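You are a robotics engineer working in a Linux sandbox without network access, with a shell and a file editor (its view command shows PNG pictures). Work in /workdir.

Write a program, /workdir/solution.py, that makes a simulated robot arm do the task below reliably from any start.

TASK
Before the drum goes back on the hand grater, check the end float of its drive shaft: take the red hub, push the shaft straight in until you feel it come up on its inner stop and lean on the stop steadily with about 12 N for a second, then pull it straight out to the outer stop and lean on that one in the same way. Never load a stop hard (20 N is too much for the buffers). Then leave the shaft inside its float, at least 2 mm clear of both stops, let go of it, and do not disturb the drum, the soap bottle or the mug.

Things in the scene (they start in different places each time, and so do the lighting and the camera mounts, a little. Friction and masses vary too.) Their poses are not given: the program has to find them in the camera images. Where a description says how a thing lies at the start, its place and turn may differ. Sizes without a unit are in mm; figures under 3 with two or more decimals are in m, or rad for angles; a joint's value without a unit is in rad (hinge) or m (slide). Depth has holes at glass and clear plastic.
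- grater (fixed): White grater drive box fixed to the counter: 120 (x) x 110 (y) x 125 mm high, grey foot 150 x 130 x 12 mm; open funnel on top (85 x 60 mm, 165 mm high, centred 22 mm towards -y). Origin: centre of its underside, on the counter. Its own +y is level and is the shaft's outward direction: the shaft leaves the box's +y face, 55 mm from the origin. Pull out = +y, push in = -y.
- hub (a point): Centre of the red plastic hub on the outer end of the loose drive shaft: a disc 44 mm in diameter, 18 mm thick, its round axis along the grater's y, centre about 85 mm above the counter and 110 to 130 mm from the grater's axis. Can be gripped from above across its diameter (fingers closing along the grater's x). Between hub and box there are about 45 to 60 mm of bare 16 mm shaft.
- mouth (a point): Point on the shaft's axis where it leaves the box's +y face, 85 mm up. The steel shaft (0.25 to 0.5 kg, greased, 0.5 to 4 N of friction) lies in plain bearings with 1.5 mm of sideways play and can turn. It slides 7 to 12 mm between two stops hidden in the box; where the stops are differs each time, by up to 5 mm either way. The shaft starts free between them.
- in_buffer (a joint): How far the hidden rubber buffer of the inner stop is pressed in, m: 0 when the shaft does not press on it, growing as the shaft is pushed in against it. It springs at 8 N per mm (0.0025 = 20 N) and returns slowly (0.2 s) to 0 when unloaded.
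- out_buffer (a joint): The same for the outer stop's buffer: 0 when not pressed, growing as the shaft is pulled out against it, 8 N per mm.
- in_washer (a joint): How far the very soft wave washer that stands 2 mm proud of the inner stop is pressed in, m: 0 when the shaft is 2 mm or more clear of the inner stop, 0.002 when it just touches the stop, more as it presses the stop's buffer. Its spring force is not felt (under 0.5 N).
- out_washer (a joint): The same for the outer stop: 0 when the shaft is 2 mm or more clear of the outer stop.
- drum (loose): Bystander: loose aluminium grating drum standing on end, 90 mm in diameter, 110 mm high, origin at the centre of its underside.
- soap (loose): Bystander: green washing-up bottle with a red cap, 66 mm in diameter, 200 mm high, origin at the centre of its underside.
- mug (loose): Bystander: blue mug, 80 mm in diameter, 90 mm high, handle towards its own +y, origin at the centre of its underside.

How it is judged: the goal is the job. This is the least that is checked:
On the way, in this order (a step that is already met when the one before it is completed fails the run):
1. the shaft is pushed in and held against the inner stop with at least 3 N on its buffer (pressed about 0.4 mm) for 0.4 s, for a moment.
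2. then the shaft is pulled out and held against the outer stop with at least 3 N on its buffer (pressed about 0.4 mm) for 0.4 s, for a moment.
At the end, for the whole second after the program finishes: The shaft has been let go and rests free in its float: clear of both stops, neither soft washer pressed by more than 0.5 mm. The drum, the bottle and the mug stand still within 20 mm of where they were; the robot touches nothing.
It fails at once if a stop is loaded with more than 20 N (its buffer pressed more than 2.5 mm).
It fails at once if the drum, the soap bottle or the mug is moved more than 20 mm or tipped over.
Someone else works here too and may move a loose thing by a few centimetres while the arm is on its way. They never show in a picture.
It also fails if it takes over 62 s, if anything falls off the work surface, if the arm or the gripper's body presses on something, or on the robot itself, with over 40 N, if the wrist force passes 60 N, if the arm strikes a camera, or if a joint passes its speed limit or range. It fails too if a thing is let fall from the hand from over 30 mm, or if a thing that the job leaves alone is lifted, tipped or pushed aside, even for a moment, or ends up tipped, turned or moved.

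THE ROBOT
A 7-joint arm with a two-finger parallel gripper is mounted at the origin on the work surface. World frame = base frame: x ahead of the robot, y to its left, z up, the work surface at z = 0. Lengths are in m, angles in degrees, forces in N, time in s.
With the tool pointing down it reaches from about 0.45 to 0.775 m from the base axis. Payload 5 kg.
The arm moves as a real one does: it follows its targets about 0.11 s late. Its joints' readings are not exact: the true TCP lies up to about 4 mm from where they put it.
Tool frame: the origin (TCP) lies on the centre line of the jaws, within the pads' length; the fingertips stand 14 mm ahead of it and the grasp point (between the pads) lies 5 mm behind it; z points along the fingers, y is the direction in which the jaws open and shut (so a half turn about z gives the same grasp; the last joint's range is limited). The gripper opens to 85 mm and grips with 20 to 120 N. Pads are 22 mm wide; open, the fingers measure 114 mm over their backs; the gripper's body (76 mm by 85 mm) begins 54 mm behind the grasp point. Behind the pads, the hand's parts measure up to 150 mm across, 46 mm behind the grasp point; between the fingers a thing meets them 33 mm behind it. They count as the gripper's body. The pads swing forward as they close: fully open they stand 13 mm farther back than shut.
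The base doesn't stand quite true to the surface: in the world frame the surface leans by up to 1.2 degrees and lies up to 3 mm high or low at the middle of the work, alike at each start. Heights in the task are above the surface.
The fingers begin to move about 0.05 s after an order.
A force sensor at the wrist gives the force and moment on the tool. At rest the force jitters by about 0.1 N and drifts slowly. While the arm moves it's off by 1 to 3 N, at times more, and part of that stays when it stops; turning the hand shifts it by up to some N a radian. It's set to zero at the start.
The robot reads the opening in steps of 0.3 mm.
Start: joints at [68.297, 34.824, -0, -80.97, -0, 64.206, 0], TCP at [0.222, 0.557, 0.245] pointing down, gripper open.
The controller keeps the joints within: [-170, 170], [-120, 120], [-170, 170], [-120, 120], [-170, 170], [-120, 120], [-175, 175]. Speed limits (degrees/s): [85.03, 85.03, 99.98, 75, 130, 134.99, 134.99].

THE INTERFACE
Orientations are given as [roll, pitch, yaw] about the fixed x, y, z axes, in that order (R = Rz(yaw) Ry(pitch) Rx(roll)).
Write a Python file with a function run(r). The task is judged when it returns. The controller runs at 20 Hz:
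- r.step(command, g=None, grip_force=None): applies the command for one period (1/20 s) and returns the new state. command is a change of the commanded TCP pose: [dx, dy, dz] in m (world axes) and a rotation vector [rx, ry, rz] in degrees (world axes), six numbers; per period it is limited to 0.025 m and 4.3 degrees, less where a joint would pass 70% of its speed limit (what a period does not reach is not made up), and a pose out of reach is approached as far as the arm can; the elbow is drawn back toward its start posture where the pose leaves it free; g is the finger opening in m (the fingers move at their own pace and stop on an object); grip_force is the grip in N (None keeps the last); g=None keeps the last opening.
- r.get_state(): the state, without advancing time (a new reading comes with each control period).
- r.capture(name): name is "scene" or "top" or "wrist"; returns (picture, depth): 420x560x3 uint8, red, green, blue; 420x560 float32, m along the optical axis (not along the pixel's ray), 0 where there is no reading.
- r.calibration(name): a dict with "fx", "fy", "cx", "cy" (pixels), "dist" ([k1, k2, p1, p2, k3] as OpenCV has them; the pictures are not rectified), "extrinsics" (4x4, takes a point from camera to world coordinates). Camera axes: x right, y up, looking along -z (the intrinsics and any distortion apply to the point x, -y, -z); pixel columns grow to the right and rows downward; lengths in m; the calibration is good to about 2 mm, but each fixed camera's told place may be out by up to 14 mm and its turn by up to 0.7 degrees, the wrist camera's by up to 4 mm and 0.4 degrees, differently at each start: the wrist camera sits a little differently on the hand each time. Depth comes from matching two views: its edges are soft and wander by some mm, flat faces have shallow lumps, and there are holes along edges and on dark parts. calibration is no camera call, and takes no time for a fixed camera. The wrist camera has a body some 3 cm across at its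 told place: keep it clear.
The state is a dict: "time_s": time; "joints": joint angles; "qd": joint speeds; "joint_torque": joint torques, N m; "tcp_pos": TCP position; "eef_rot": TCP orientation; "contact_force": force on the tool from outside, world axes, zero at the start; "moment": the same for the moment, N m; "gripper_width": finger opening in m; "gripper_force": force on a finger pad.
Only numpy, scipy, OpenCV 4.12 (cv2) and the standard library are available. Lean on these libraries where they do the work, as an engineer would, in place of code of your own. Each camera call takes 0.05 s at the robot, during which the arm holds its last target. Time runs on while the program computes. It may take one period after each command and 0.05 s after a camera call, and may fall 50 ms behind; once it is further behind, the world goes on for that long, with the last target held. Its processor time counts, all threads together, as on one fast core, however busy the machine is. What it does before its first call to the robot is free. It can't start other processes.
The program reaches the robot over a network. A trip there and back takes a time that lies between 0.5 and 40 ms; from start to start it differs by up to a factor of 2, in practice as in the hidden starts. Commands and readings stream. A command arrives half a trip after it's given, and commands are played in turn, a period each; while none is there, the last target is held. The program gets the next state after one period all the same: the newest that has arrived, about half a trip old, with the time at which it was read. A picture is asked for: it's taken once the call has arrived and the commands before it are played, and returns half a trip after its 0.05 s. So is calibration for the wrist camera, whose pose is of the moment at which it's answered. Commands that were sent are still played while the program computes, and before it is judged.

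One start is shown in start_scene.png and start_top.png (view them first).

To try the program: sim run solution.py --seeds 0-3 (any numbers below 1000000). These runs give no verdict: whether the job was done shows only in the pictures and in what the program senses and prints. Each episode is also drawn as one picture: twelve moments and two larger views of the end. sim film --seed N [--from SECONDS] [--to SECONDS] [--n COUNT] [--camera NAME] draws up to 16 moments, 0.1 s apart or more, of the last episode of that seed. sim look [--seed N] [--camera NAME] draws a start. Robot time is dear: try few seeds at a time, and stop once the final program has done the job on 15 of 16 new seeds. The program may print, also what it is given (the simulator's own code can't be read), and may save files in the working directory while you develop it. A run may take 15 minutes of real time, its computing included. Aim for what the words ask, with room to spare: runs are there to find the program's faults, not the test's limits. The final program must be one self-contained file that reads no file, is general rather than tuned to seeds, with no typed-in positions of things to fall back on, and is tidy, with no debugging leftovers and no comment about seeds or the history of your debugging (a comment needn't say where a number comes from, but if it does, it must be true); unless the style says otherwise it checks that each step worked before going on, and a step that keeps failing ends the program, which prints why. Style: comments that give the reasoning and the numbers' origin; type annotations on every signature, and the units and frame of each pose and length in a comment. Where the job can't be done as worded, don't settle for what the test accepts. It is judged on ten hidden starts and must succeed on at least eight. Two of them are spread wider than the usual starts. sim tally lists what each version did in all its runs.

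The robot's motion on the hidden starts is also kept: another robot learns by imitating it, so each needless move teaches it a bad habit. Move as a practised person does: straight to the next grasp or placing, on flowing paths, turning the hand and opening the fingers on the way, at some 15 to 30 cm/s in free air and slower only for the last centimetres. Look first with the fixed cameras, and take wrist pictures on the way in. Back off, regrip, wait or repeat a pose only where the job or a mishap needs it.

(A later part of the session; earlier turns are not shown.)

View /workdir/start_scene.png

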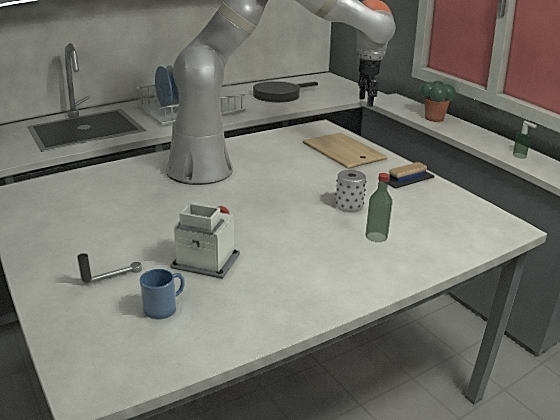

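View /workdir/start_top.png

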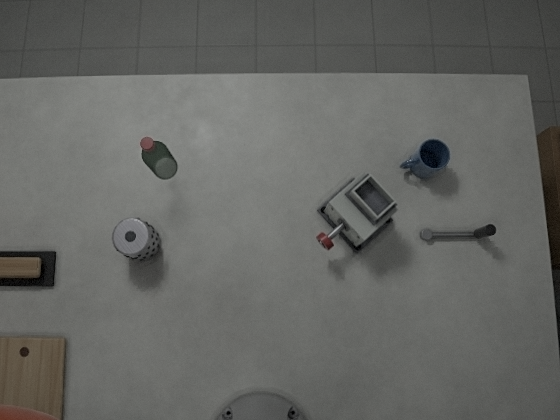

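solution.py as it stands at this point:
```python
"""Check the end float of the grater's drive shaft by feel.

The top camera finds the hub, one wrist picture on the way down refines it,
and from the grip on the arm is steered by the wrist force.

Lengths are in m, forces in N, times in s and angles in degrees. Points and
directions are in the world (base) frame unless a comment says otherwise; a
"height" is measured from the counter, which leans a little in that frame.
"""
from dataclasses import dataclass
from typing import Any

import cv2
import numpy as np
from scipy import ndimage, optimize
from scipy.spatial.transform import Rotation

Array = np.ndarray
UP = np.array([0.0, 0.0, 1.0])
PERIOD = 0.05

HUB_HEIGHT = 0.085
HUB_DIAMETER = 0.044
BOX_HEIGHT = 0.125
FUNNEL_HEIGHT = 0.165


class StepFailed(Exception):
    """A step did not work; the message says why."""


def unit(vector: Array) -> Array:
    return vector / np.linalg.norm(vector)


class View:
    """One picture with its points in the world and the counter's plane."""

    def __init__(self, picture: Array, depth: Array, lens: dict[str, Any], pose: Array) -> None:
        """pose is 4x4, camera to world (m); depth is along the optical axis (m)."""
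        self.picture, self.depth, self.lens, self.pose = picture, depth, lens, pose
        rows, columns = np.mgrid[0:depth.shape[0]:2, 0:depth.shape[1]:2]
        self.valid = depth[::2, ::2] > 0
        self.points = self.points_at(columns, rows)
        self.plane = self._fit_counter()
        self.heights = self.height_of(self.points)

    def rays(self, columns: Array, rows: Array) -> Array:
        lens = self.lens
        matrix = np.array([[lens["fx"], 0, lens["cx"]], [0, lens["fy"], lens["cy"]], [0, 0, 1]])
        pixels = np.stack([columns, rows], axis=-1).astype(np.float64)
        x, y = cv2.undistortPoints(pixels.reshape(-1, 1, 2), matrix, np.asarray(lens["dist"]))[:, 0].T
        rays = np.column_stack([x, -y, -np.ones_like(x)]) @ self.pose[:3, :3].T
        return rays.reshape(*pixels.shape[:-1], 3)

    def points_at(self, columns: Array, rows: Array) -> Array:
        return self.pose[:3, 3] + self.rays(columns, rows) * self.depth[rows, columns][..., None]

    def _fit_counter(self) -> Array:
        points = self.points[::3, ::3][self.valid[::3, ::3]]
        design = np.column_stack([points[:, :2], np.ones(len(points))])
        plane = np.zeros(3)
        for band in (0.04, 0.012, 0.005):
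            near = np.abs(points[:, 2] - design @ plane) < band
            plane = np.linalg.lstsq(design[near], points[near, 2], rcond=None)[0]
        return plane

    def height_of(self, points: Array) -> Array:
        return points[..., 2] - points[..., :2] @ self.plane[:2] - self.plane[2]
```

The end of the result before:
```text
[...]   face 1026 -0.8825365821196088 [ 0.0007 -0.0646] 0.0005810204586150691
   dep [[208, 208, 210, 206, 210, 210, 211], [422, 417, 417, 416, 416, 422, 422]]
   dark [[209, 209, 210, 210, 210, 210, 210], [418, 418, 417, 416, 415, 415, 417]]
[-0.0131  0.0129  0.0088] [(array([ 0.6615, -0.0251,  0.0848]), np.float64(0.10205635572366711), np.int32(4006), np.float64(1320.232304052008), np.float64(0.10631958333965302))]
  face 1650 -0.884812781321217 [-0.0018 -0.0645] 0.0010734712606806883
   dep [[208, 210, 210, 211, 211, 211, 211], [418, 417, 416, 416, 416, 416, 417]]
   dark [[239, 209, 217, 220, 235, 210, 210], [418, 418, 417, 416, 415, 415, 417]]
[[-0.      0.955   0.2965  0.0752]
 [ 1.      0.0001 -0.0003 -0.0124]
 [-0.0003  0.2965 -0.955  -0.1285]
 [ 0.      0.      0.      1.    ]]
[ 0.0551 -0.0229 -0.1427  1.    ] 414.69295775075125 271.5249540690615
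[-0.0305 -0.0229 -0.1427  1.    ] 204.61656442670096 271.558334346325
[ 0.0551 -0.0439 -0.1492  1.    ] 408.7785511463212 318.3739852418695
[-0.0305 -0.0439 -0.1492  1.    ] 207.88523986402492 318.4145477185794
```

```bash
cd /workdir; cat > solution.py <<'E'
"""Check the end float of the grater's drive shaft by feel.

The top camera finds the hub, one wrist picture on the way down refines it,
and from the grip onwards the arm is steered by the wrist force.

Lengths are in m, forces in N, times in s and angles in degrees. Points and
directions are in the world (base) frame unless a comment says otherwise; a
"height" is measured from the counter, which leans a little in that frame.
"""
from dataclasses import dataclass
from typing import Any

import cv2
import numpy as np
from scipy import ndimage, optimize
from scipy.spatial.transform import Rotation

Array = np.ndarray
Record = dict[str, Any]  # a state or a calibration, as the robot gives it

UP = np.array([0.0, 0.0, 1.0])
PERIOD = 0.05  # s, of the controller and of a camera call

# From the task's description (m, N/m, N, s).
HUB_HEIGHT = 0.085
HUB_DIAMETER = 0.044
BOX_HEIGHT = 0.125
FUNNEL_HEIGHT = 0.165
MAX_FLOAT = 0.012
CLEARANCE = 0.002
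BUFFER_STIFFNESS = 8000.0
LEAN_FORCE = 12.0
LEAN_TIME = 1.0

# Free motion.
TRAVEL_SPEED = 0.30  # m/s at the fastest point
WRIST_SPEED = 75.0  # degrees/s; the controller clips the last joint at 94
WRIST_RANGE = 160.0  # degrees; the last joint ends at 175
DESCENT_TIME = 2.0  # s, for some 0.16 m
DESCENT_OVERLAP = 0.75  # s; the descent begins in the last tenth of the traverse
ARM_LAG = 0.15  # s: 0.11 in the arm, the rest for the period and the network
# At a 44 mm opening the pads stand a few mm farther back than shut, so the TCP
# goes below the hub's centre (m). The hub's top still clears the palm by 10 mm.
GRASP_DEPTH = 0.004

# Gripping.
READY_OPENING = 0.060  # m: 8 mm to spare on each side of the hub
SOFT_GRIP = 20.0  # N, the least there is, while the hand centres itself
FIRM_GRIP = 60.0  # N; carries 12 N along the shaft at a pad friction of 0.1

# Force control. Readings answer a command about 0.2 s late, so gain times
# stiffness has to stay near 2/s if the force is not to overshoot.
AXIAL_GAIN = 0.0004  # m/s per N
SIDE_GAIN = 0.0002  # m/s per N
SIDE_DEADBAND = 0.5  # N, above the sensor's jitter and drift
LEAN_BAND = 1.0  # N either side of LEAN_FORCE counts as leaning steadily
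OVERLOAD = 16.0  # N along the shaft; 20 N harms a buffer


class StepFailed(Exception):
    """A step did not work; the message says why."""


@dataclass
class Shaft:
    hub: Array  # centre of the hub, world, m
    outward: Array  # unit vector along the shaft, out of the box, world

    @property
    def across(self) -> Array:
        """Level unit vector square to the shaft, world."""
        return unit(np.cross(UP, self.outward))

    @property
    def heading(self) -> float:
        """Direction of `outward` about the world's z, degrees."""
        return float(np.degrees(np.arctan2(self.outward[1], self.outward[0])))


def unit(vector: Array) -> Array:
    return vector / np.linalg.norm(vector)


def wrap(angle: float) -> float:
    """The same angle within +-180 degrees."""
    return (angle + 180.0) % 360.0 - 180.0


def ease(share: float) -> float:
    """0 to 1, at rest at both ends; its peak speed is 1.5 times its mean."""
    share = min(max(share, 0.0), 1.0)
    return share * share * (3.0 - 2.0 * share)


def tool_pose(state: Record) -> Array:
    """4x4, tool to world, m."""
    pose = np.eye(4)
    pose[:3, :3] = Rotation.from_euler("xyz", state["eef_rot"], degrees=True).as_matrix()
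    pose[:3, 3] = state["tcp_pos"]
    return pose


# ---------------------------------------------------------------- seeing


class View:
    """One picture, its points in the world and the counter's plane in it."""

    def __init__(self, picture: Array, depth: Array, lens: Record, pose: Array) -> None:
        """pose is 4x4, camera to world, m; depth is along the optical axis, m."""
        self.picture, self.depth, self.pose = picture, depth, np.asarray(pose)
        self.matrix = np.array([[lens["fx"], 0, lens["cx"]], [0, lens["fy"], lens["cy"]], [0, 0, 1]])
        self.distortion = np.asarray(lens["dist"], dtype=float)
        # Every second pixel is plenty, and keeps the work within one period.
        rows, columns = np.mgrid[0:depth.shape[0]:2, 0:depth.shape[1]:2]
        self.valid = depth[rows, columns] > 0
        self.points = self.points_at(columns, rows)  # world, m
        self.plane = self._fit_counter()
        self.heights = self.height_of(self.points)  # m

    def rays(self, columns: Array, rows: Array) -> Array:
        """World directions through pixels, scaled to 1 m of depth."""
        pixels = np.stack([columns, rows], axis=-1).astype(float)
        x, y = cv2.undistortPoints(pixels.reshape(-1, 1, 2), self.matrix, self.distortion)[:, 0].T
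        rays = np.column_stack([x, -y, -np.ones_like(x)]) @ self.pose[:3, :3].T
        return rays.reshape(*pixels.shape[:-1], 3)

    def points_at(self, columns: Array, rows: Array) -> Array:
        """World points (m) that the depth puts at these pixels."""
        return self.pose[:3, 3] + self.rays(columns, rows) * self.depth[rows, columns][..., None]

    def _fit_counter(self) -> Array:
        """(a, b, c) of z = a x + b y + c, world, m."""
        points = self.points[::3, ::3][self.valid[::3, ::3]]
        design = np.column_stack([points[:, :2], np.ones(len(points))])
        plane = np.zeros(3)
        # The first band (m) allows for the lean and the camera's error together.
        for band in (0.04, 0.012, 0.005):
            near = np.abs(points[:, 2] - design @ plane) < band
            if near.sum() < 200:
                raise StepFailed("the counter is not in the picture")
            plane = np.linalg.lstsq(design[near], points[near, 2], rcond=None)[0]
        return plane

    def height_of(self, points: Array) -> Array:
        """Height (m) of world points above the counter."""
        return points[..., 2] - points[..., :2] @ self.plane[:2] - self.plane[2]

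    def along_counter(self, direction: Array) -> Array:
        """World unit vector parallel to the counter, with this heading."""
        return unit(np.append(direction[:2], direction[:2] @ self.plane[:2]))


def find_hubs(view: View) -> list[Array]:
    """Centres (world, m) of the red things of the hub's size and height."""
    red, green, blue = np.moveaxis(view.picture.astype(np.int16), -1, 0)
    mask = (2 * red > 3 * np.maximum(green, blue)) & (red > 30)
    count, labels, stats, _ = cv2.connectedComponentsWithStats(mask.astype(np.uint8))
    eye = view.pose[:3, 3]
    hubs = []
    for label in range(1, count):
        if stats[label, cv2.CC_STAT_AREA] < 30:
            continue
        rows, columns = np.nonzero(labels == label)
        known = view.depth[rows, columns] > 0
        if known.sum() < 10:
            continue
        # From above one sees the upper half of the rim. The bottle's cap is red
        # too, but twice as high.
        height = np.median(view.height_of(view.points_at(columns[known], rows[known])))
        if not HUB_HEIGHT - 0.015 < height < HUB_HEIGHT + HUB_DIAMETER / 2 + 0.015:
            continue
        # A disc's outline is symmetric about its centre, and is sharper than the
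        # depth: follow the ray through its middle down to the known height.
        outline = cv2.moments(cv2.convexHull(np.column_stack([columns, rows])))
        if outline["m00"] == 0:
            continue
        ray = view.rays(*np.array([outline["m10"], outline["m01"]]) / outline["m00"])
        depth = (view.height_of(eye) - HUB_HEIGHT) / (view.height_of(eye) - view.height_of(eye + ray))
        # Edge on the hub covers 44 x 18 = 790 mm2; obliquely, up to 1700.
        area = outline["m00"] * depth ** 2 / (view.matrix[0, 0] * view.matrix[1, 1])
        if 300e-6 < area < 2500e-6:
            hubs.append(eye + depth * ray)
    return hubs


def find_shaft(view: View) -> Shaft:
    """The shaft in the top view: the hub that has the box beside it."""
    # The box's top and funnel stand above the hub, the drum and the mug.
    upper = view.valid & (view.heights > BOX_HEIGHT - 0.009) & (view.heights < FUNNEL_HEIGHT + 0.015)
    labels, count = ndimage.label(upper)
    hubs = find_hubs(view)
    for label in range(1, count + 1):
        points = view.points[labels == label][:, :2]
        if len(points) < 100:
            continue
        centre, sides, _ = cv2.minAreaRect(points.astype(np.float32))
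        # The box is 0.12 x 0.11 and the hub 0.11 to 0.13 from its axis; the
        # limits leave room for the depth's soft edges.
        if min(sides) < 0.085 or max(sides) > 0.15:
            continue
        for hub in hubs:
            if 0.09 < np.linalg.norm(hub[:2] - centre) < 0.15:
                return Shaft(hub, view.along_counter(hub[:2] - centre))
    raise StepFailed("the top camera shows no red hub beside a drive box")


def refine_shaft(view: View, rough: Shaft) -> Shaft:
    """The shaft in a wrist view taken above the hub."""
    # The top camera's error (14 mm, and 0.7 degrees over 1.1 m) is within 0.04 m.
    hubs = [hub for hub in find_hubs(view) if np.linalg.norm(hub - rough.hub) < 0.04]
    if not hubs:
        raise StepFailed("the wrist camera does not show the hub")
    hub = min(hubs, key=lambda found: np.linalg.norm(found - rough.hub))

    # The shaft is square to the box's front, which is 0.12 wide and some 0.06
    # behind the hub. Leave out the face's edges and the collar at its middle.
    x = (view.points - hub) @ rough.across
    y = (view.points - hub) @ rough.outward
    face = (view.valid & (np.abs(view.heights - 0.07) < 0.04) & (np.abs(y + 0.065) < 0.025)
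            & (np.abs(x) > 0.022) & (np.abs(x) < 0.05))
    if min(np.sum(face & (x < 0)), np.sum(face & (x > 0))) < 100:
        # Seen from over the box the face is hidden; the top view's heading stands.
        return Shaft(hub, rough.outward)
    design = np.column_stack([x[face], view.heights[face], np.ones(face.sum())])
    fit = optimize.least_squares(lambda p: design @ p - y[face], [0.0, 0.0, np.median(y[face])],
                                 loss="soft_l1", f_scale=0.001)
    return Shaft(hub, view.along_counter(rough.outward - fit.x[0] * rough.across))


def centre_mount(mount: Array, depth: Array, lens: Record) -> Array:
    """The wrist camera's mount (4x4, camera to tool, m), corrected along the jaws.

    The TCP has to appear midway between the open pads. What it misses that by
    is the mount's error in the one direction that would load the shaft sideways.
    """
    x, y, z = np.linalg.inv(mount)[:3, 3]  # the TCP, camera frame, m
    column = int(round(lens["cx"] - lens["fx"] * x / z))
    row = int(round(lens["cy"] + lens["fy"] * y / z))
    middles = []
    for line in depth[row:row + 25]:
        pads = np.flatnonzero((line > 0) & (np.abs(line + z) < 0.02))
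        left, right = pads[pads < column], pads[pads > column]
        # Only a row that shows the full 0.085 m gap has both inner edges in it.
        if len(left) and len(right) and abs((right[0] - left[-1]) * -z / lens["fx"] - 0.085) < 0.003:
            middles.append((right[0] + left[-1]) / 2)
    centred = mount.copy()
    if len(middles) >= 5:
        centred[:3, 3] -= mount[:3, 0] * ((np.median(middles) - lens["cx"]) * -z / lens["fx"] - x)
    return centred


# ---------------------------------------------------------------- moving


class Arm:
    """Turns absolute targets into the robot's increments, tool pointing down."""

    def __init__(self, robot: Any) -> None:
        self.robot = robot
        self.lens = robot.calibration("wrist")
        self.state = robot.get_state()
        # Camera to tool, 4x4, m; read while the arm still stands.
        self.mount = np.linalg.inv(tool_pose(self.state)) @ self.lens["extrinsics"]
        self.target = np.array(self.state["tcp_pos"])  # commanded TCP, world, m
        self.yaw = float(self.state["eef_rot"][2])  # commanded, degrees
        self.force_zero = np.zeros(3)  # world, N

    @property
    def position(self) -> Array:
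        """Measured TCP, world, m."""
        return np.asarray(self.state["tcp_pos"])

    @property
    def force(self) -> Array:
        """Force on the tool from outside, world, N."""
        return self.state["contact_force"] - self.force_zero

    def step(self, target: Array, yaw: float | None = None, opening: float | None = None,
             grip: float | None = None) -> None:
        """One period towards a TCP target (world, m) and yaw (degrees); opening in m, grip in N."""
        turn = 0.0 if yaw is None else wrap(yaw - self.yaw)
        self.state = self.robot.step([*(target - self.target), 0.0, 0.0, turn], g=opening, grip_force=grip)
        self.target = np.array(target)
        self.yaw += turn

    def look(self) -> View:
        """A wrist view, which may be taken on the move."""
        before = self.state
        picture, depth = self.robot.capture("wrist")
        self.state = self.robot.get_state()
        # The picture shows the start of the call's 0.05 s: put the tool back there.
        elapsed = max(self.state["time_s"] - before["time_s"], PERIOD)
        pose = tool_pose(self.state)
        pose[:3, 3] -= (self.position - before["tcp_pos"]) * PERIOD / elapsed
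        return View(picture, depth, self.lens, pose @ centre_mount(self.mount, depth, self.lens))


def choose_half_turn(view: View, shaft: Shaft) -> float:
    """Tool yaw minus the shaft's heading: 0 or -180 degrees, the same grasp.

    At 0 the wrist camera hangs outside the hub and sees the box's front. It goes
    over the box instead if the last joint (bearing minus yaw, with the tool down)
    would run out, or if the bottle stands where the camera has to go.
    """
    bearing = np.degrees(np.arctan2(shaft.hub[1], shaft.hub[0]))
    camera = shaft.hub + 0.075 * shaft.outward  # world, m; 0.075 is its offset on the hand
    tall = view.points[view.valid & (view.heights > FUNNEL_HEIGHT + 0.015)]
    # Half the camera, the bottle's radius, and room for it to be moved (m).
    crowded = np.sum(np.linalg.norm(tall[:, :2] - camera[:2], axis=1) < 0.08) > 3
    return -180.0 if crowded or abs(wrap(bearing - shaft.heading)) > WRIST_RANGE else 0.0


def reach_hub(arm: Arm, rough: Shaft, half_turn: float) -> Shaft:
    """One flowing move that ends with the open fingers astride the hub.

    The traverse keeps the start's height, 45 mm over the bottle, the tallest
    thing. It curves into a vertical descent, where the wrist picture is taken.
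    """
    start, start_yaw = arm.target, arm.yaw
    way = rough.hub - GRASP_DEPTH * UP - start
    bearing = np.degrees(np.arctan2(rough.hub[1], rough.hub[0]))
    # Turn the way round that keeps the last joint within its range.
    last_joint = wrap(bearing - rough.heading - half_turn)
    turn = bearing - last_joint - start_yaw
    traverse_time = 1.5 * max(np.linalg.norm(way[:2]) / TRAVEL_SPEED, abs(turn) / WRIST_SPEED,
                              abs(last_joint - arm.state["joints"][6]) / WRIST_SPEED)
    descent_start = traverse_time - DESCENT_OVERLAP
    look_step = round((traverse_time + ARM_LAG) / PERIOD)

    shaft = rough
    for step in range(1, int(np.ceil((descent_start + DESCENT_TIME) / PERIOD)) + 1):
        time = step * PERIOD
        over, down = ease(time / traverse_time), ease((time - descent_start) / DESCENT_TIME)
        # The correction is done in 0.6 s, before the fingertips reach the hub's
        # top; the fingers narrow only after that.
        since_look = (step - look_step) * PERIOD
        corrected = ease(since_look / 0.6)
        arm.step(start + way * [over, over, down] + corrected * (shaft.hub - rough.hub),
                 start_yaw + over * turn + corrected * wrap(shaft.heading - rough.heading),
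                 opening=READY_OPENING if since_look > 0.6 else None, grip=SOFT_GRIP)
        if step == look_step:
            shaft = look_at_hub(arm, rough)
        # Motion alone shows as a few N.
        if np.linalg.norm(arm.force) > 12.0:
            raise StepFailed("the hand touched something on its way to the hub")
    return shaft


def look_at_hub(arm: Arm, rough: Shaft) -> Shaft:
    """Refine the shaft from the wrist, with a second picture if the first fails."""
    try:
        return refine_shaft(arm.look(), rough)
    except StepFailed:
        return refine_shaft(arm.look(), rough)


# ---------------------------------------------------------------- feeling


def slide(arm: Arm, shaft: Shaft, advance: float, opening: float | None = None,
          grip: float | None = None) -> None:
    """One period: move outward by `advance` (m) and give way to side loads.

    Side loads would bind the bearings and pass for a stop.
    """
    side = arm.force - (arm.force @ shaft.outward) * shaft.outward
    load = np.linalg.norm(side)
    give = SIDE_GAIN * PERIOD * side * max(0.0, 1.0 - SIDE_DEADBAND / max(load, 1e-9))
    arm.step(arm.target + advance * shaft.outward + give, opening=opening, grip=grip)


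def grip_hub(arm: Arm, shaft: Shaft) -> None:
    """Zero the force sensor, then close softly on the hub and tighten."""
    readings = []
    for opening in np.linspace(READY_OPENING, HUB_DIAMETER + 0.007, 8):
        arm.step(arm.target, opening=opening)
        readings.append(arm.state["contact_force"])
    if np.linalg.norm(arm.position - arm.target) > 0.003:
        raise StepFailed("the arm did not reach the hub")
    arm.force_zero = np.mean(readings[-3:], axis=0)

    for opening in np.linspace(HUB_DIAMETER + 0.006, HUB_DIAMETER - 0.006, 12):
        slide(arm, shaft, 0.0, opening=opening)
    for grip in np.linspace(SOFT_GRIP, FIRM_GRIP, 8):
        slide(arm, shaft, 0.0, opening=0.0, grip=grip)
    check_grip(arm)


def check_grip(arm: Arm) -> None:
    width = arm.state["gripper_width"]
    if abs(width - HUB_DIAMETER) > 0.005 or arm.state["gripper_force"] < SOFT_GRIP / 2:
        raise StepFailed(f"the hub is not in the fingers (opening {width * 1000:.1f} mm)")


def lean_on_stop(arm: Arm, shaft: Shaft, sign: float) -> float:
    """Slide out (sign +1) or in (-1) and lean on the stop; the TCP's place along the shaft there, m."""
    name = "outer" if sign > 0 else "inner"
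    direction = sign * shaft.outward
    start = arm.position
    held: list[tuple[float, float]] = []
    for _ in range(round(15.0 / PERIOD)):
        load = -arm.force @ direction
        if load > OVERLOAD + 2:
            raise StepFailed(f"the load on the {name} stop jumped to {load:.1f} N")
        if (arm.position - start) @ direction > MAX_FLOAT + 0.012:
            raise StepFailed(f"no {name} stop within the shaft's travel")
        check_grip(arm)
        if abs(load - LEAN_FORCE) < LEAN_BAND:
            held.append((arm.position @ shaft.outward, load))
        else:
            held.clear()
        if len(held) * PERIOD > LEAN_TIME + 0.1:
            place, mean_load = np.mean(held, axis=0)
            print(f"{name} stop: leant on with {mean_load:.1f} N")
            return float(place)
        slide(arm, shaft, sign * AXIAL_GAIN * PERIOD * min(LEAN_FORCE - load, 10.0))
    raise StepFailed(f"the load on the {name} stop did not settle")


def centre_shaft(arm: Arm, shaft: Shaft, middle: float) -> None:
    way = middle - arm.target @ shaft.outward
    steps = 20
    for step in range(steps):
        slide(arm, shaft, way * (ease((step + 1) / steps) - ease(step / steps)))
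    for _ in range(4):
        slide(arm, shaft, 0.0)


def let_go(arm: Arm) -> None:
    for _ in range(20):
        arm.step(arm.target, opening=0.075, grip=SOFT_GRIP)
        if arm.state["gripper_width"] > HUB_DIAMETER + 0.010:
            break
    start = arm.target
    steps = 18
    for step in range(steps + 3):
        arm.step(start + 0.09 * ease((step + 1) / steps) * UP)


def run(r: Any) -> None:
    arm = Arm(r)
    try:
        lens = r.calibration("top")
        top = View(*r.capture("top"), lens, lens["extrinsics"])
        rough = find_shaft(top)
        shaft = reach_hub(arm, rough, choose_half_turn(top, rough))
        grip_hub(arm, shaft)
        inner = lean_on_stop(arm, shaft, -1.0)
        outer = lean_on_stop(arm, shaft, +1.0)
        print(outer - inner)
        centre_shaft(arm, shaft, (inner + outer) / 2)
        let_go(arm)
    except StepFailed as failure:
        print(f"Stopped: {failure}")
E
cat > wrap.txt <<'E'

import pickle as _pk
_run=run
class _R:
    def __init__(s,r): s.r=r;s.log=[];s.pics=[];s.c=np.zeros(6)
    def step(s,c,g=None,grip_force=None):
        st=s.r.step(c,g=g,grip_force=grip_force);s.c=s.c+c;s.log.append((st,s.c,g,grip_force));return st
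    def get_state(s): return s.r.get_state()
    def calibration(s,n): return s.r.calibration(n)
    def capture(s,n): return s.r.capture(n)
_D={'views':[],'marks':[]}
def _hook(name):
    f=globals()[name]
    def g(*a,**k):
        _D['marks'].append((name,len(_D['R'].log)))
        if name in('find_shaft','refine_shaft'): _D['views'].append((a[0].picture,a[0].depth,a[0].pose,a[0].matrix,a[0].distortion))
        o=f(*a,**k);_D[name]=(o.hub,o.outward) if isinstance(o,Shaft) else o
        if name=='grip_hub': _D['zero']=a[0].force_zero
        return o
    globals()[name]=g
for _n in('find_shaft','refine_shaft','grip_hub','lean_on_stop','centre_shaft','let_go','centre_mount','choose_half_turn'): _hook(_n)
def run(r):
    R=_R(r);_D['R']=R;_D['s0']=r.get_state()
    try: _run(R)
    finally:
        _D['log']=R.log;del _D['R']
        h=_D.get('find_shaft',[[0,0]])[0];nm=f"d/TAG_{int(h[0]*1000)}_{int(h[1]*1000)}.pkl";print(nm);_pk.dump(_D,open(nm,'wb'))
E
cat > mk.sh <<'E'
(cat solution.py; echo "$2"; sed "s/TAG/$1/" wrap.txt) > dev.py
E
cat > pl.py <<'E'
import pickle,glob,sys,numpy as np
np.set_printoptions(precision=2,suppress=True,linewidth=170,threshold=100000)
D=pickle.load(open(sys.argv[1],'rb'));k=int(sys.argv[2]) if len(sys.argv)>2 else 1
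hub,out=D['refine_shaft'];ac=np.cross([0,0,1],out);B=np.array([out,ac,np.cross(out,ac)])
print(D['marks'],D['find_shaft'],D['refine_shaft'],D['centre_mount'][:3,3]*1000,D['zero'])
i0=dict(D['marks'])['grip_hub']-4
print('t  cmd(out,ac,up) pos F M width gf')
for s,c,g,gf in D['log'][i0::k]:
    print(f"{s['time_s']:5.2f}",B@(D['s0']['tcp_pos']+c[:3]-hub)*1000,B@(s['tcp_pos']-hub)*1000,B@(s['contact_force']-D['zero']),f"{s['moment'][2]:.2f} {s['gripper_width']*1000:.1f} {s['gripper_force']:.0f}")
E
sh mk.sh b; sim run dev.py --seeds 0
```

```text
seed 0: ran (18.99 s)
  peaks (forces smoothed over 0.04 s; joint_speed as a share of its limit): {'wrist_N': 12.04, 'joint_speed': 0.35}
  printed:
    inner stop: leant on with 11.6 N
    outer stop: leant on with 11.6 N
    0.013108543332955525
    d/b_672_-16.pkl
seed 0 drawn, picture: /workdir/pics/film_8_0.png
1 run
```

```bash
cd /workdir; python3 pl.py d/b_672_-16.pkl 2
```

View /workdir/pics/film_8_0.png

```text
[('find_shaft', 0), ('choose_half_turn', 0), ('centre_mount', 76), ('refine_shaft', 76), ('grip_hub', 98), ('lean_on_stop', 126), ('lean_on_stop', 189), ('centre_shaft', 301), ('let_go', 325)] (array([ 0.67, -0.02,  0.08]), array([0.53, 0.85, 0.01])) (array([ 0.66, -0.02,  0.08]), array([0.51, 0.86, 0.  ])) [  75.2   -13.95 -128.52] [ 0.33 -0.08  0.05]
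t  cmd(out,ac,up) pos F M width gf
 4.92 [ 0.01  0.01 -1.39] [0.01 0.03 4.47] [ 0.16 -0.16 -0.2 ] -0.00 60.0 0
 5.02 [ 0.    0.01 -3.68] [ 0.    0.07 -0.35] [-0.14 -0.32 -0.54] -0.00 60.0 0
 5.12 [ 0.    0.01 -3.97] [-0.07  0.06 -3.13] [-0.12  0.27 -0.53] 0.00 60.0 0
 5.22 [ 0.    0.01 -3.97] [-0.07  0.04 -3.93] [-0.11 -0.11 -0.06] 0.01 58.8 0
 5.32 [ 0.    0.01 -3.97] [-0.05 -0.   -4.  ] [-0.11  0.05 -0.01] 0.00 56.3 0
 5.42 [ 0.    0.01 -3.97] [-0.   -0.01 -3.97] [-0.    0.04 -0.07] -0.00 53.7 0
 5.52 [ 0.    0.01 -3.97] [-0.04  0.01 -3.98] [-0.13  0.07  0.05] -0.00 51.4 0
 5.62 [ 0.    0.01 -3.97] [ 0.01  0.04 -3.97] [-0.03  0.07  0.12] -0.00 49.1 0
 5.72 [ 0.    0.01 -3.97] [-0.04 -0.04 -3.97] [ 0.05  0.08 -0.11] -0.00 46.8 0
 5.82 [ 0.    0.01 -3.97] [-0.03  0.02 -3.98] [ 0.12 -0.51  0.02] 0.00 44.8 0
 5.92 [ 0.    0.01 -3.97] [ 0.03 -0.07 -3.94] [ 0.17 -0.31  0.57] 0.02 43.3 21
 6.02 [ 0.    0.01 -3.96] [ 0.   -0.06 -3.93] [ 0.14 -0.21  0.52] 0.02 43.3 21
 6.12 [ 0.    0.01 -3.96] [ 0.03 -0.06 -3.92] [ 0.09 -0.27  0.49] 0.01 43.3 21
 6.22 [ 0.    0.01 -3.96] [-0.06 -0.04 -3.98] [ 0.09 -0.22  0.62] 0.01 42.8 33
 6.32 [ 0.    0.01 -3.96] [-0.01 -0.03 -3.96] [ 0.18 -0.28  0.68] 0.02 42.5 44
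 6.42 [ 0.    0.01 -3.95] [ 0.02 -0.06 -3.92] [ 0.3  -0.18  0.73] 0.02 42.2 56
 6.52 [-0.2   0.01 -3.94] [-0.   -0.04 -3.93] [ 0.23 -0.21  0.86] 0.01 42.2 61
 6.62 [-0.6   0.   -3.94] [-0.08 -0.05 -3.92] [1.28 0.01 1.02] 0.01 42.2 61
 6.72 [-1.    0.   -3.93] [-0.42  0.01 -3.94] [ 1.06 -0.08  1.05] -0.00 42.2 61
 6.82 [-1.4   0.   -3.92] [-0.82 -0.06 -3.86] [ 1.17 -0.03  0.84] -0.01 42.2 61
 6.92 [-1.8   0.   -3.91] [-1.21 -0.05 -3.85] [1.11 0.22 1.02] 0.00 42.2 61
 7.02 [-2.2  0.  -3.9] [-1.6  -0.01 -3.88] [1.19 0.12 0.96] 0.00 42.2 61
 7.12 [-2.6   0.01 -3.89] [-2.04 -0.07 -3.86] [1.28 0.15 1.01] -0.00 42.2 61
 7.22 [-3.    0.01 -3.88] [-2.4  -0.03 -3.87] [1.32 0.21 0.9 ] -0.00 42.2 61
 7.32 [-3.39  0.01 -3.87] [-2.69 -0.04 -3.84] [ 3.19 -0.06  0.66] -0.03 42.2 61
 7.42 [-3.73  0.01 -3.87] [-2.91 -0.05 -3.75] [4.55 0.01 0.38] -0.04 42.2 61
 7.52 [-4.01  0.01 -3.87] [-3.2  -0.07 -3.75] [ 5.82 -0.32  0.18] -0.05 42.2 61
 7.62 [-4.25  0.01 -3.87] [-3.37 -0.01 -3.79] [ 6.9  -0.34  0.04] -0.05 42.2 61
 7.72 [-4.44  0.01 -3.87] [-3.56 -0.02 -3.75] [ 7.89 -0.48 -0.13] -0.07 42.2 61
 7.82 [-4.6   0.01 -3.87] [-3.67 -0.01 -3.76] [ 8.66 -0.44 -0.27] -0.07 42.2 61
 7.92 [-4.73  0.01 -3.87] [-3.81 -0.02 -3.77] [ 9.28 -0.38 -0.22] -0.08 42.2 61
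 8.02 [-4.84  0.01 -3.87] [-3.9   0.   -3.79] [ 9.49 -0.61 -0.33] -0.08 42.2 61
 8.12 [-4.93  0.   -3.87] [-3.99 -0.03 -3.75] [10.01 -0.52 -0.41] -0.09 42.2 61
 8.22 [-5.01  0.   -3.87] [-4.08 -0.02 -3.74] [10.3  -0.56 -0.4 ] -0.08 42.2 61
 8.32 [-5.07 -0.   -3.88] [-4.11 -0.04 -3.73] [10.68 -0.59 -0.47] -0.09 42.2 61
 8.42 [-5.13 -0.01 -3.88] [-4.14 -0.07 -3.7 ] [10.87 -0.59 -0.45] -0.09 42.2 61
 8.52 [-5.17 -0.01 -3.88] [-4.18 -0.06 -3.7 ] [11.01 -0.52 -0.57] -0.10 42.2 61
 8.62 [-5.21 -0.01 -3.89] [-4.22 -0.05 -3.74] [11.05 -0.6  -0.51] -0.10 42.2 61
 8.72 [-5.24 -0.02 -3.89] [-4.25 -0.1  -3.71] [11.34 -0.59 -0.44] -0.11 42.2 61
 8.82 [-5.27 -0.02 -3.89] [-4.24 -0.1  -3.7 ] [11.48 -0.43 -0.6 ] -0.10 42.2 61
 8.92 [-5.29 -0.03 -3.9 ] [-4.23 -0.03 -3.76] [11.52 -0.49 -0.46] -0.11 42.2 61
 9.02 [-5.3  -0.03 -3.9 ] [-4.26 -0.07 -3.71] [11.69 -0.52 -0.4 ] -0.11 42.2 61
 9.12 [-5.32 -0.03 -3.9 ] [-4.28 -0.05 -3.74] [11.65 -0.52 -0.45] -0.11 42.2 61
 9.22 [-5.33 -0.03 -3.9 ] [-4.29 -0.04 -3.74] [11.68 -0.51 -0.37] -0.12 42.2 61
 9.32 [-5.34 -0.04 -3.91] [-4.3  -0.09 -3.74] [11.78 -0.47 -0.45] -0.12 42.2 61
 9.42 [-5.35 -0.04 -3.91] [-4.26 -0.03 -3.75] [11.89 -0.47 -0.47] -0.12 42.2 61
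 9.52 [-5.35 -0.04 -3.91] [-4.36 -0.1  -3.74] [11.82 -0.44 -0.42] -0.12 42.2 61
 9.62 [-5.36 -0.04 -3.91] [-4.33 -0.09 -3.73] [11.89 -0.45 -0.32] -0.13 42.2 61
 9.72 [-4.96 -0.04 -3.91] [-4.3  -0.05 -3.76] [11.32 -0.33 -0.41] -0.12 42.2 61
 9.82 [-4.56 -0.04 -3.91] [-4.06 -0.   -3.76] [ 9.82 -0.25 -0.28] -0.13 42.2 61
 9.92 [-4.16 -0.04 -3.91] [-3.84 -0.07 -3.77] [ 8.16 -0.16  0.01] -0.12 42.2 61
10.02 [-3.76 -0.04 -3.91] [-3.68 -0.1  -3.79] [ 6.45 -0.1   0.19] -0.09 42.2 61
10.12 [-3.36 -0.04 -3.91] [-3.38 -0.08 -3.82] [ 4.88 -0.36  0.37] -0.08 42.2 61
10.22 [-2.96 -0.04 -3.91] [-3.16 -0.09 -3.83] [3.14 0.03 0.71] -0.06 42.2 61
10.32 [-2.56 -0.04 -3.91] [-2.85 -0.09 -3.84] [ 1.4  -0.06  0.9 ] -0.05 42.2 61
10.42 [-2.16 -0.04 -3.9 ] [-2.6  -0.09 -3.85] [-0.03  0.14  1.11] -0.04 42.2 61
10.52 [-1.76 -0.04 -3.89] [-2.32 -0.05 -3.92] [-0.9   0.01  0.77] -0.01 42.2 61
10.62 [-1.36 -0.04 -3.88] [-1.96 -0.12 -3.88] [-0.94 -0.12  0.77] -0.00 42.2 61
10.72 [-0.96 -0.04 -3.87] [-1.57 -0.1  -3.88] [-0.94 -0.12  0.92] -0.00 42.2 61
10.82 [-0.56 -0.04 -3.87] [-1.18 -0.11 -3.86] [-1.08 -0.04  0.64] -0.00 42.2 61
10.92 [-0.16 -0.04 -3.86] [-0.76 -0.07 -3.89] [-0.93 -0.19  0.67] -0.00 42.2 61
11.02 [ 0.24 -0.04 -3.86] [-0.41 -0.13 -3.84] [-0.98 -0.14  0.67] 0.00 42.2 61
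11.12 [ 0.64 -0.04 -3.86] [ 0.06 -0.08 -3.87] [-1.2   0.02  0.49] 0.00 42.2 61
11.22 [ 1.04 -0.04 -3.86] [ 0.44 -0.07 -3.87] [-0.95  0.24  0.22] -0.00 42.2 61
11.32 [ 1.44 -0.04 -3.86] [ 0.83 -0.07 -3.9 ] [-1.22  0.08  0.47] 0.01 42.2 61
11.42 [ 1.84 -0.04 -3.86] [ 1.19 -0.08 -3.88] [-1.26 -0.06  0.35] 0.00 42.2 61
11.52 [ 2.24 -0.04 -3.86] [ 1.64 -0.09 -3.88] [-1.06  0.06  0.37] 0.00 42.2 61
11.62 [ 2.64 -0.04 -3.86] [ 2.03 -0.12 -3.83] [-1.11  0.12  0.43] -0.00 42.2 61
11.72 [ 3.04 -0.04 -3.86] [ 2.47 -0.09 -3.85] [-1.09  0.01  0.45] 0.00 42.2 61
11.82 [ 3.44 -0.04 -3.86] [ 2.83 -0.09 -3.88] [-1.09 -0.05  0.34] -0.00 42.2 61
11.92 [ 3.84 -0.04 -3.86] [ 3.22 -0.1  -3.85] [-0.9  -0.24  0.47] -0.01 42.2 61
12.02 [ 4.24 -0.04 -3.86] [ 3.64 -0.1  -3.85] [-0.98 -0.14  0.16] -0.00 42.2 61
12.12 [ 4.64 -0.04 -3.86] [ 4.06 -0.09 -3.86] [-0.89 -0.17  0.36] -0.00 42.2 61
12.22 [ 5.04 -0.04 -3.86] [ 4.45 -0.05 -3.88] [-0.95 -0.02  0.36] -0.00 42.2 61
12.32 [ 5.44 -0.04 -3.86] [ 4.86 -0.04 -3.9 ] [-0.82 -0.03  0.2 ] 0.00 42.2 61
12.42 [ 5.84 -0.04 -3.86] [ 5.26 -0.05 -3.87] [-0.89  0.25  0.21] 0.00 42.2 61
12.52 [ 6.24 -0.04 -3.86] [ 5.65 -0.04 -3.88] [-0.77  0.03  0.19] -0.00 42.2 61
12.62 [ 6.64 -0.04 -3.86] [ 6.03 -0.08 -3.83] [-0.87 -0.01  0.4 ] 0.00 42.2 61
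12.72 [ 7.04 -0.04 -3.86] [ 6.41 -0.03 -3.9 ] [-1.03  0.02  0.14] -0.00 42.2 61
12.82 [ 7.44 -0.04 -3.86] [ 6.84 -0.09 -3.86] [-1.01 -0.02  0.14] -0.00 42.2 61
12.92 [ 7.84 -0.04 -3.86] [ 7.26 -0.08 -3.84] [-1.98 -0.13  0.26] 0.00 42.2 61
13.02 [ 8.23 -0.04 -3.85] [ 7.45 -0.11 -3.89] [-3.5  -0.42  0.42] -0.01 42.2 61
13.12 [ 8.56 -0.05 -3.85] [ 7.66 -0.12 -3.9 ] [-4.95 -0.29  0.56] -0.02 42.2 61
13.22 [ 8.83 -0.05 -3.85] [ 7.95 -0.11 -3.94] [-6.28 -0.37  0.68] -0.03 42.2 61
13.32 [ 9.05 -0.05 -3.85] [ 8.08 -0.12 -3.98] [-7.39 -0.61  0.62] -0.04 42.2 61
13.42 [ 9.22 -0.05 -3.84] [ 8.25 -0.11 -3.97] [-8.1  -0.47  0.7 ] -0.04 42.2 61
13.52 [ 9.37 -0.06 -3.84] [ 8.42 -0.13 -3.96] [-8.72 -0.39  0.77] -0.04 42.2 61
13.62 [ 9.5  -0.06 -3.83] [ 8.49 -0.14 -3.97] [-9.36 -0.47  0.71] -0.05 42.2 61
13.72 [ 9.6  -0.06 -3.82] [ 8.55 -0.16 -3.97] [-9.89 -0.45  0.71] -0.06 42.2 61
13.82 [ 9.68 -0.07 -3.82] [ 8.63 -0.17 -3.92] [-10.3   -0.63   0.74] -0.05 42.2 61
13.92 [ 9.74 -0.07 -3.81] [ 8.68 -0.19 -3.96] [-10.63  -0.45   0.73] -0.05 42.2 61
14.02 [ 9.79 -0.08 -3.8 ] [ 8.76 -0.16 -3.94] [-10.83  -0.51   0.79] -0.05 42.2 61
14.12 [ 9.84 -0.08 -3.79] [ 8.72 -0.14 -3.99] [-11.12  -0.63   0.77] -0.05 42.2 61
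14.22 [ 9.88 -0.09 -3.79] [ 8.76 -0.17 -3.96] [-11.24  -0.53   0.67] -0.05 42.2 61
14.32 [ 9.9  -0.09 -3.78] [ 8.81 -0.21 -3.93] [-11.35  -0.42   0.72] -0.06 42.2 61
14.42 [ 9.93 -0.09 -3.78] [ 8.88 -0.2  -3.92] [-11.33  -0.43   0.7 ] -0.05 42.2 61
14.52 [ 9.95 -0.1  -3.77] [ 8.84 -0.19 -3.94] [-11.51  -0.4    0.61] -0.05 42.2 61
14.62 [ 9.97 -0.1  -3.77] [ 8.86 -0.16 -3.96] [-11.66  -0.49   0.67] -0.05 42.2 61
14.72 [ 9.98 -0.11 -3.76] [ 8.88 -0.19 -3.95] [-11.72  -0.55   0.65] -0.06 42.2 61
14.82 [ 9.99 -0.11 -3.75] [ 8.86 -0.21 -3.95] [-11.81  -0.46   0.56] -0.06 42.2 61
14.92 [10.   -0.11 -3.75] [ 8.88 -0.24 -3.91] [-11.89  -0.58   0.49] -0.06 42.2 61
15.02 [10.01 -0.12 -3.75] [ 8.87 -0.18 -3.95] [-11.95  -0.43   0.51] -0.06 42.2 61
15.12 [10.01 -0.12 -3.75] [ 8.93 -0.22 -3.9 ] [-12.02  -0.56   0.49] -0.06 42.2 61
15.22 [10.01 -0.12 -3.74] [ 8.87 -0.2  -3.95] [-12.03  -0.58   0.49] -0.05 42.2 61
15.32 [ 9.79 -0.13 -3.74] [ 8.9  -0.21 -3.93] [-12.01  -0.67   0.53] -0.06 42.2 61
15.42 [ 9.21 -0.13 -3.74] [ 8.81 -0.26 -3.91] [-10.07  -0.8    0.47] -0.02 42.2 61
15.52 [ 8.35 -0.14 -3.73] [ 8.53 -0.29 -3.84] [-7.44 -0.6   0.14] -0.03 42.2 61
15.62 [ 7.3  -0.14 -3.73] [ 8.   -0.22 -3.85] [-3.81 -0.71  0.09] -0.02 42.2 61
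15.72 [ 6.16 -0.14 -3.73] [ 7.34 -0.18 -3.78] [ 0.36 -0.15  0.18] -0.01 42.2 61
15.82 [ 5.02 -0.14 -3.73] [ 6.44 -0.17 -3.72] [ 1.02 -0.07  0.31] 0.00 42.2 61
15.92 [ 3.97 -0.14 -3.73] [ 5.31 -0.19 -3.71] [ 1.17 -0.06  0.17] -0.00 42.2 61
16.02 [ 3.11 -0.14 -3.73] [ 4.32 -0.15 -3.72] [0.94 0.11 0.41] 0.00 42.2 61
16.12 [ 2.53 -0.14 -3.73] [ 3.34 -0.2  -3.71] [ 1.13 -0.09  0.49] -0.01 42.2 61
16.22 [ 2.31 -0.14 -3.73] [ 2.73 -0.16 -3.71] [ 0.98 -0.02  0.45] -0.00 42.2 61
16.32 [ 2.31 -0.14 -3.73] [ 2.41 -0.2  -3.71] [1.06 0.1  0.48] -0.00 42.2 61
16.42 [ 2.31 -0.14 -3.73] [ 2.35 -0.2  -3.7 ] [ 0.99 -0.05  0.52] -0.00 42.2 61
16.52 [ 2.31 -0.14 -3.73] [ 2.37 -0.15 -3.74] [ 0.12  0.43 -0.13] -0.00 44.5 0
16.62 [ 2.31 -0.14 -3.73] [ 2.29 -0.2  -3.69] [0.06 0.04 0.09] -0.00 58.8 0
16.72 [ 2.33 -0.14 -0.64] [ 2.26 -0.12 -3.64] [ 0.3   0.23 -0.3 ] -0.01 73.2 0
16.82 [ 2.36 -0.14  7.63] [ 2.25 -0.07 -1.2 ] [ 0.3  -0.02 -0.77] 0.00 74.9 0
16.92 [ 2.42 -0.14 19.6 ] [ 2.3  -0.04  5.86] [-0.01 -0.08 -1.4 ] -0.00 74.9 0
17.02 [ 2.49 -0.14 33.8 ] [ 2.3  -0.05 16.93] [-0.18  0.05 -0.22] -0.00 74.9 0
17.12 [ 2.56 -0.14 48.74] [ 2.44 -0.17 30.62] [0.51 0.18 0.68] -0.01 74.9 0
17.22 [ 2.62 -0.14 62.93] [ 2.56 -0.19 45.34] [-0.06 -0.21 -0.51] -0.00 74.9 0
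17.32 [ 2.68 -0.14 74.91] [ 2.62 -0.19 59.63] [-0.03  0.32  0.28] -0.01 74.9 0
17.42 [ 2.72 -0.14 83.18] [ 2.67 -0.27 72.08] [-0.09  0.29 -0.35] -0.00 74.9 0
17.52 [ 2.73 -0.14 86.27] [ 2.77 -0.27 81.18] [ 0.71  0.13 -0.01] -0.00 74.9 0
17.62 [ 2.73 -0.14 86.27] [ 2.73 -0.28 85.45] [0.42 0.08 0.5 ] -0.01 74.9 0
```

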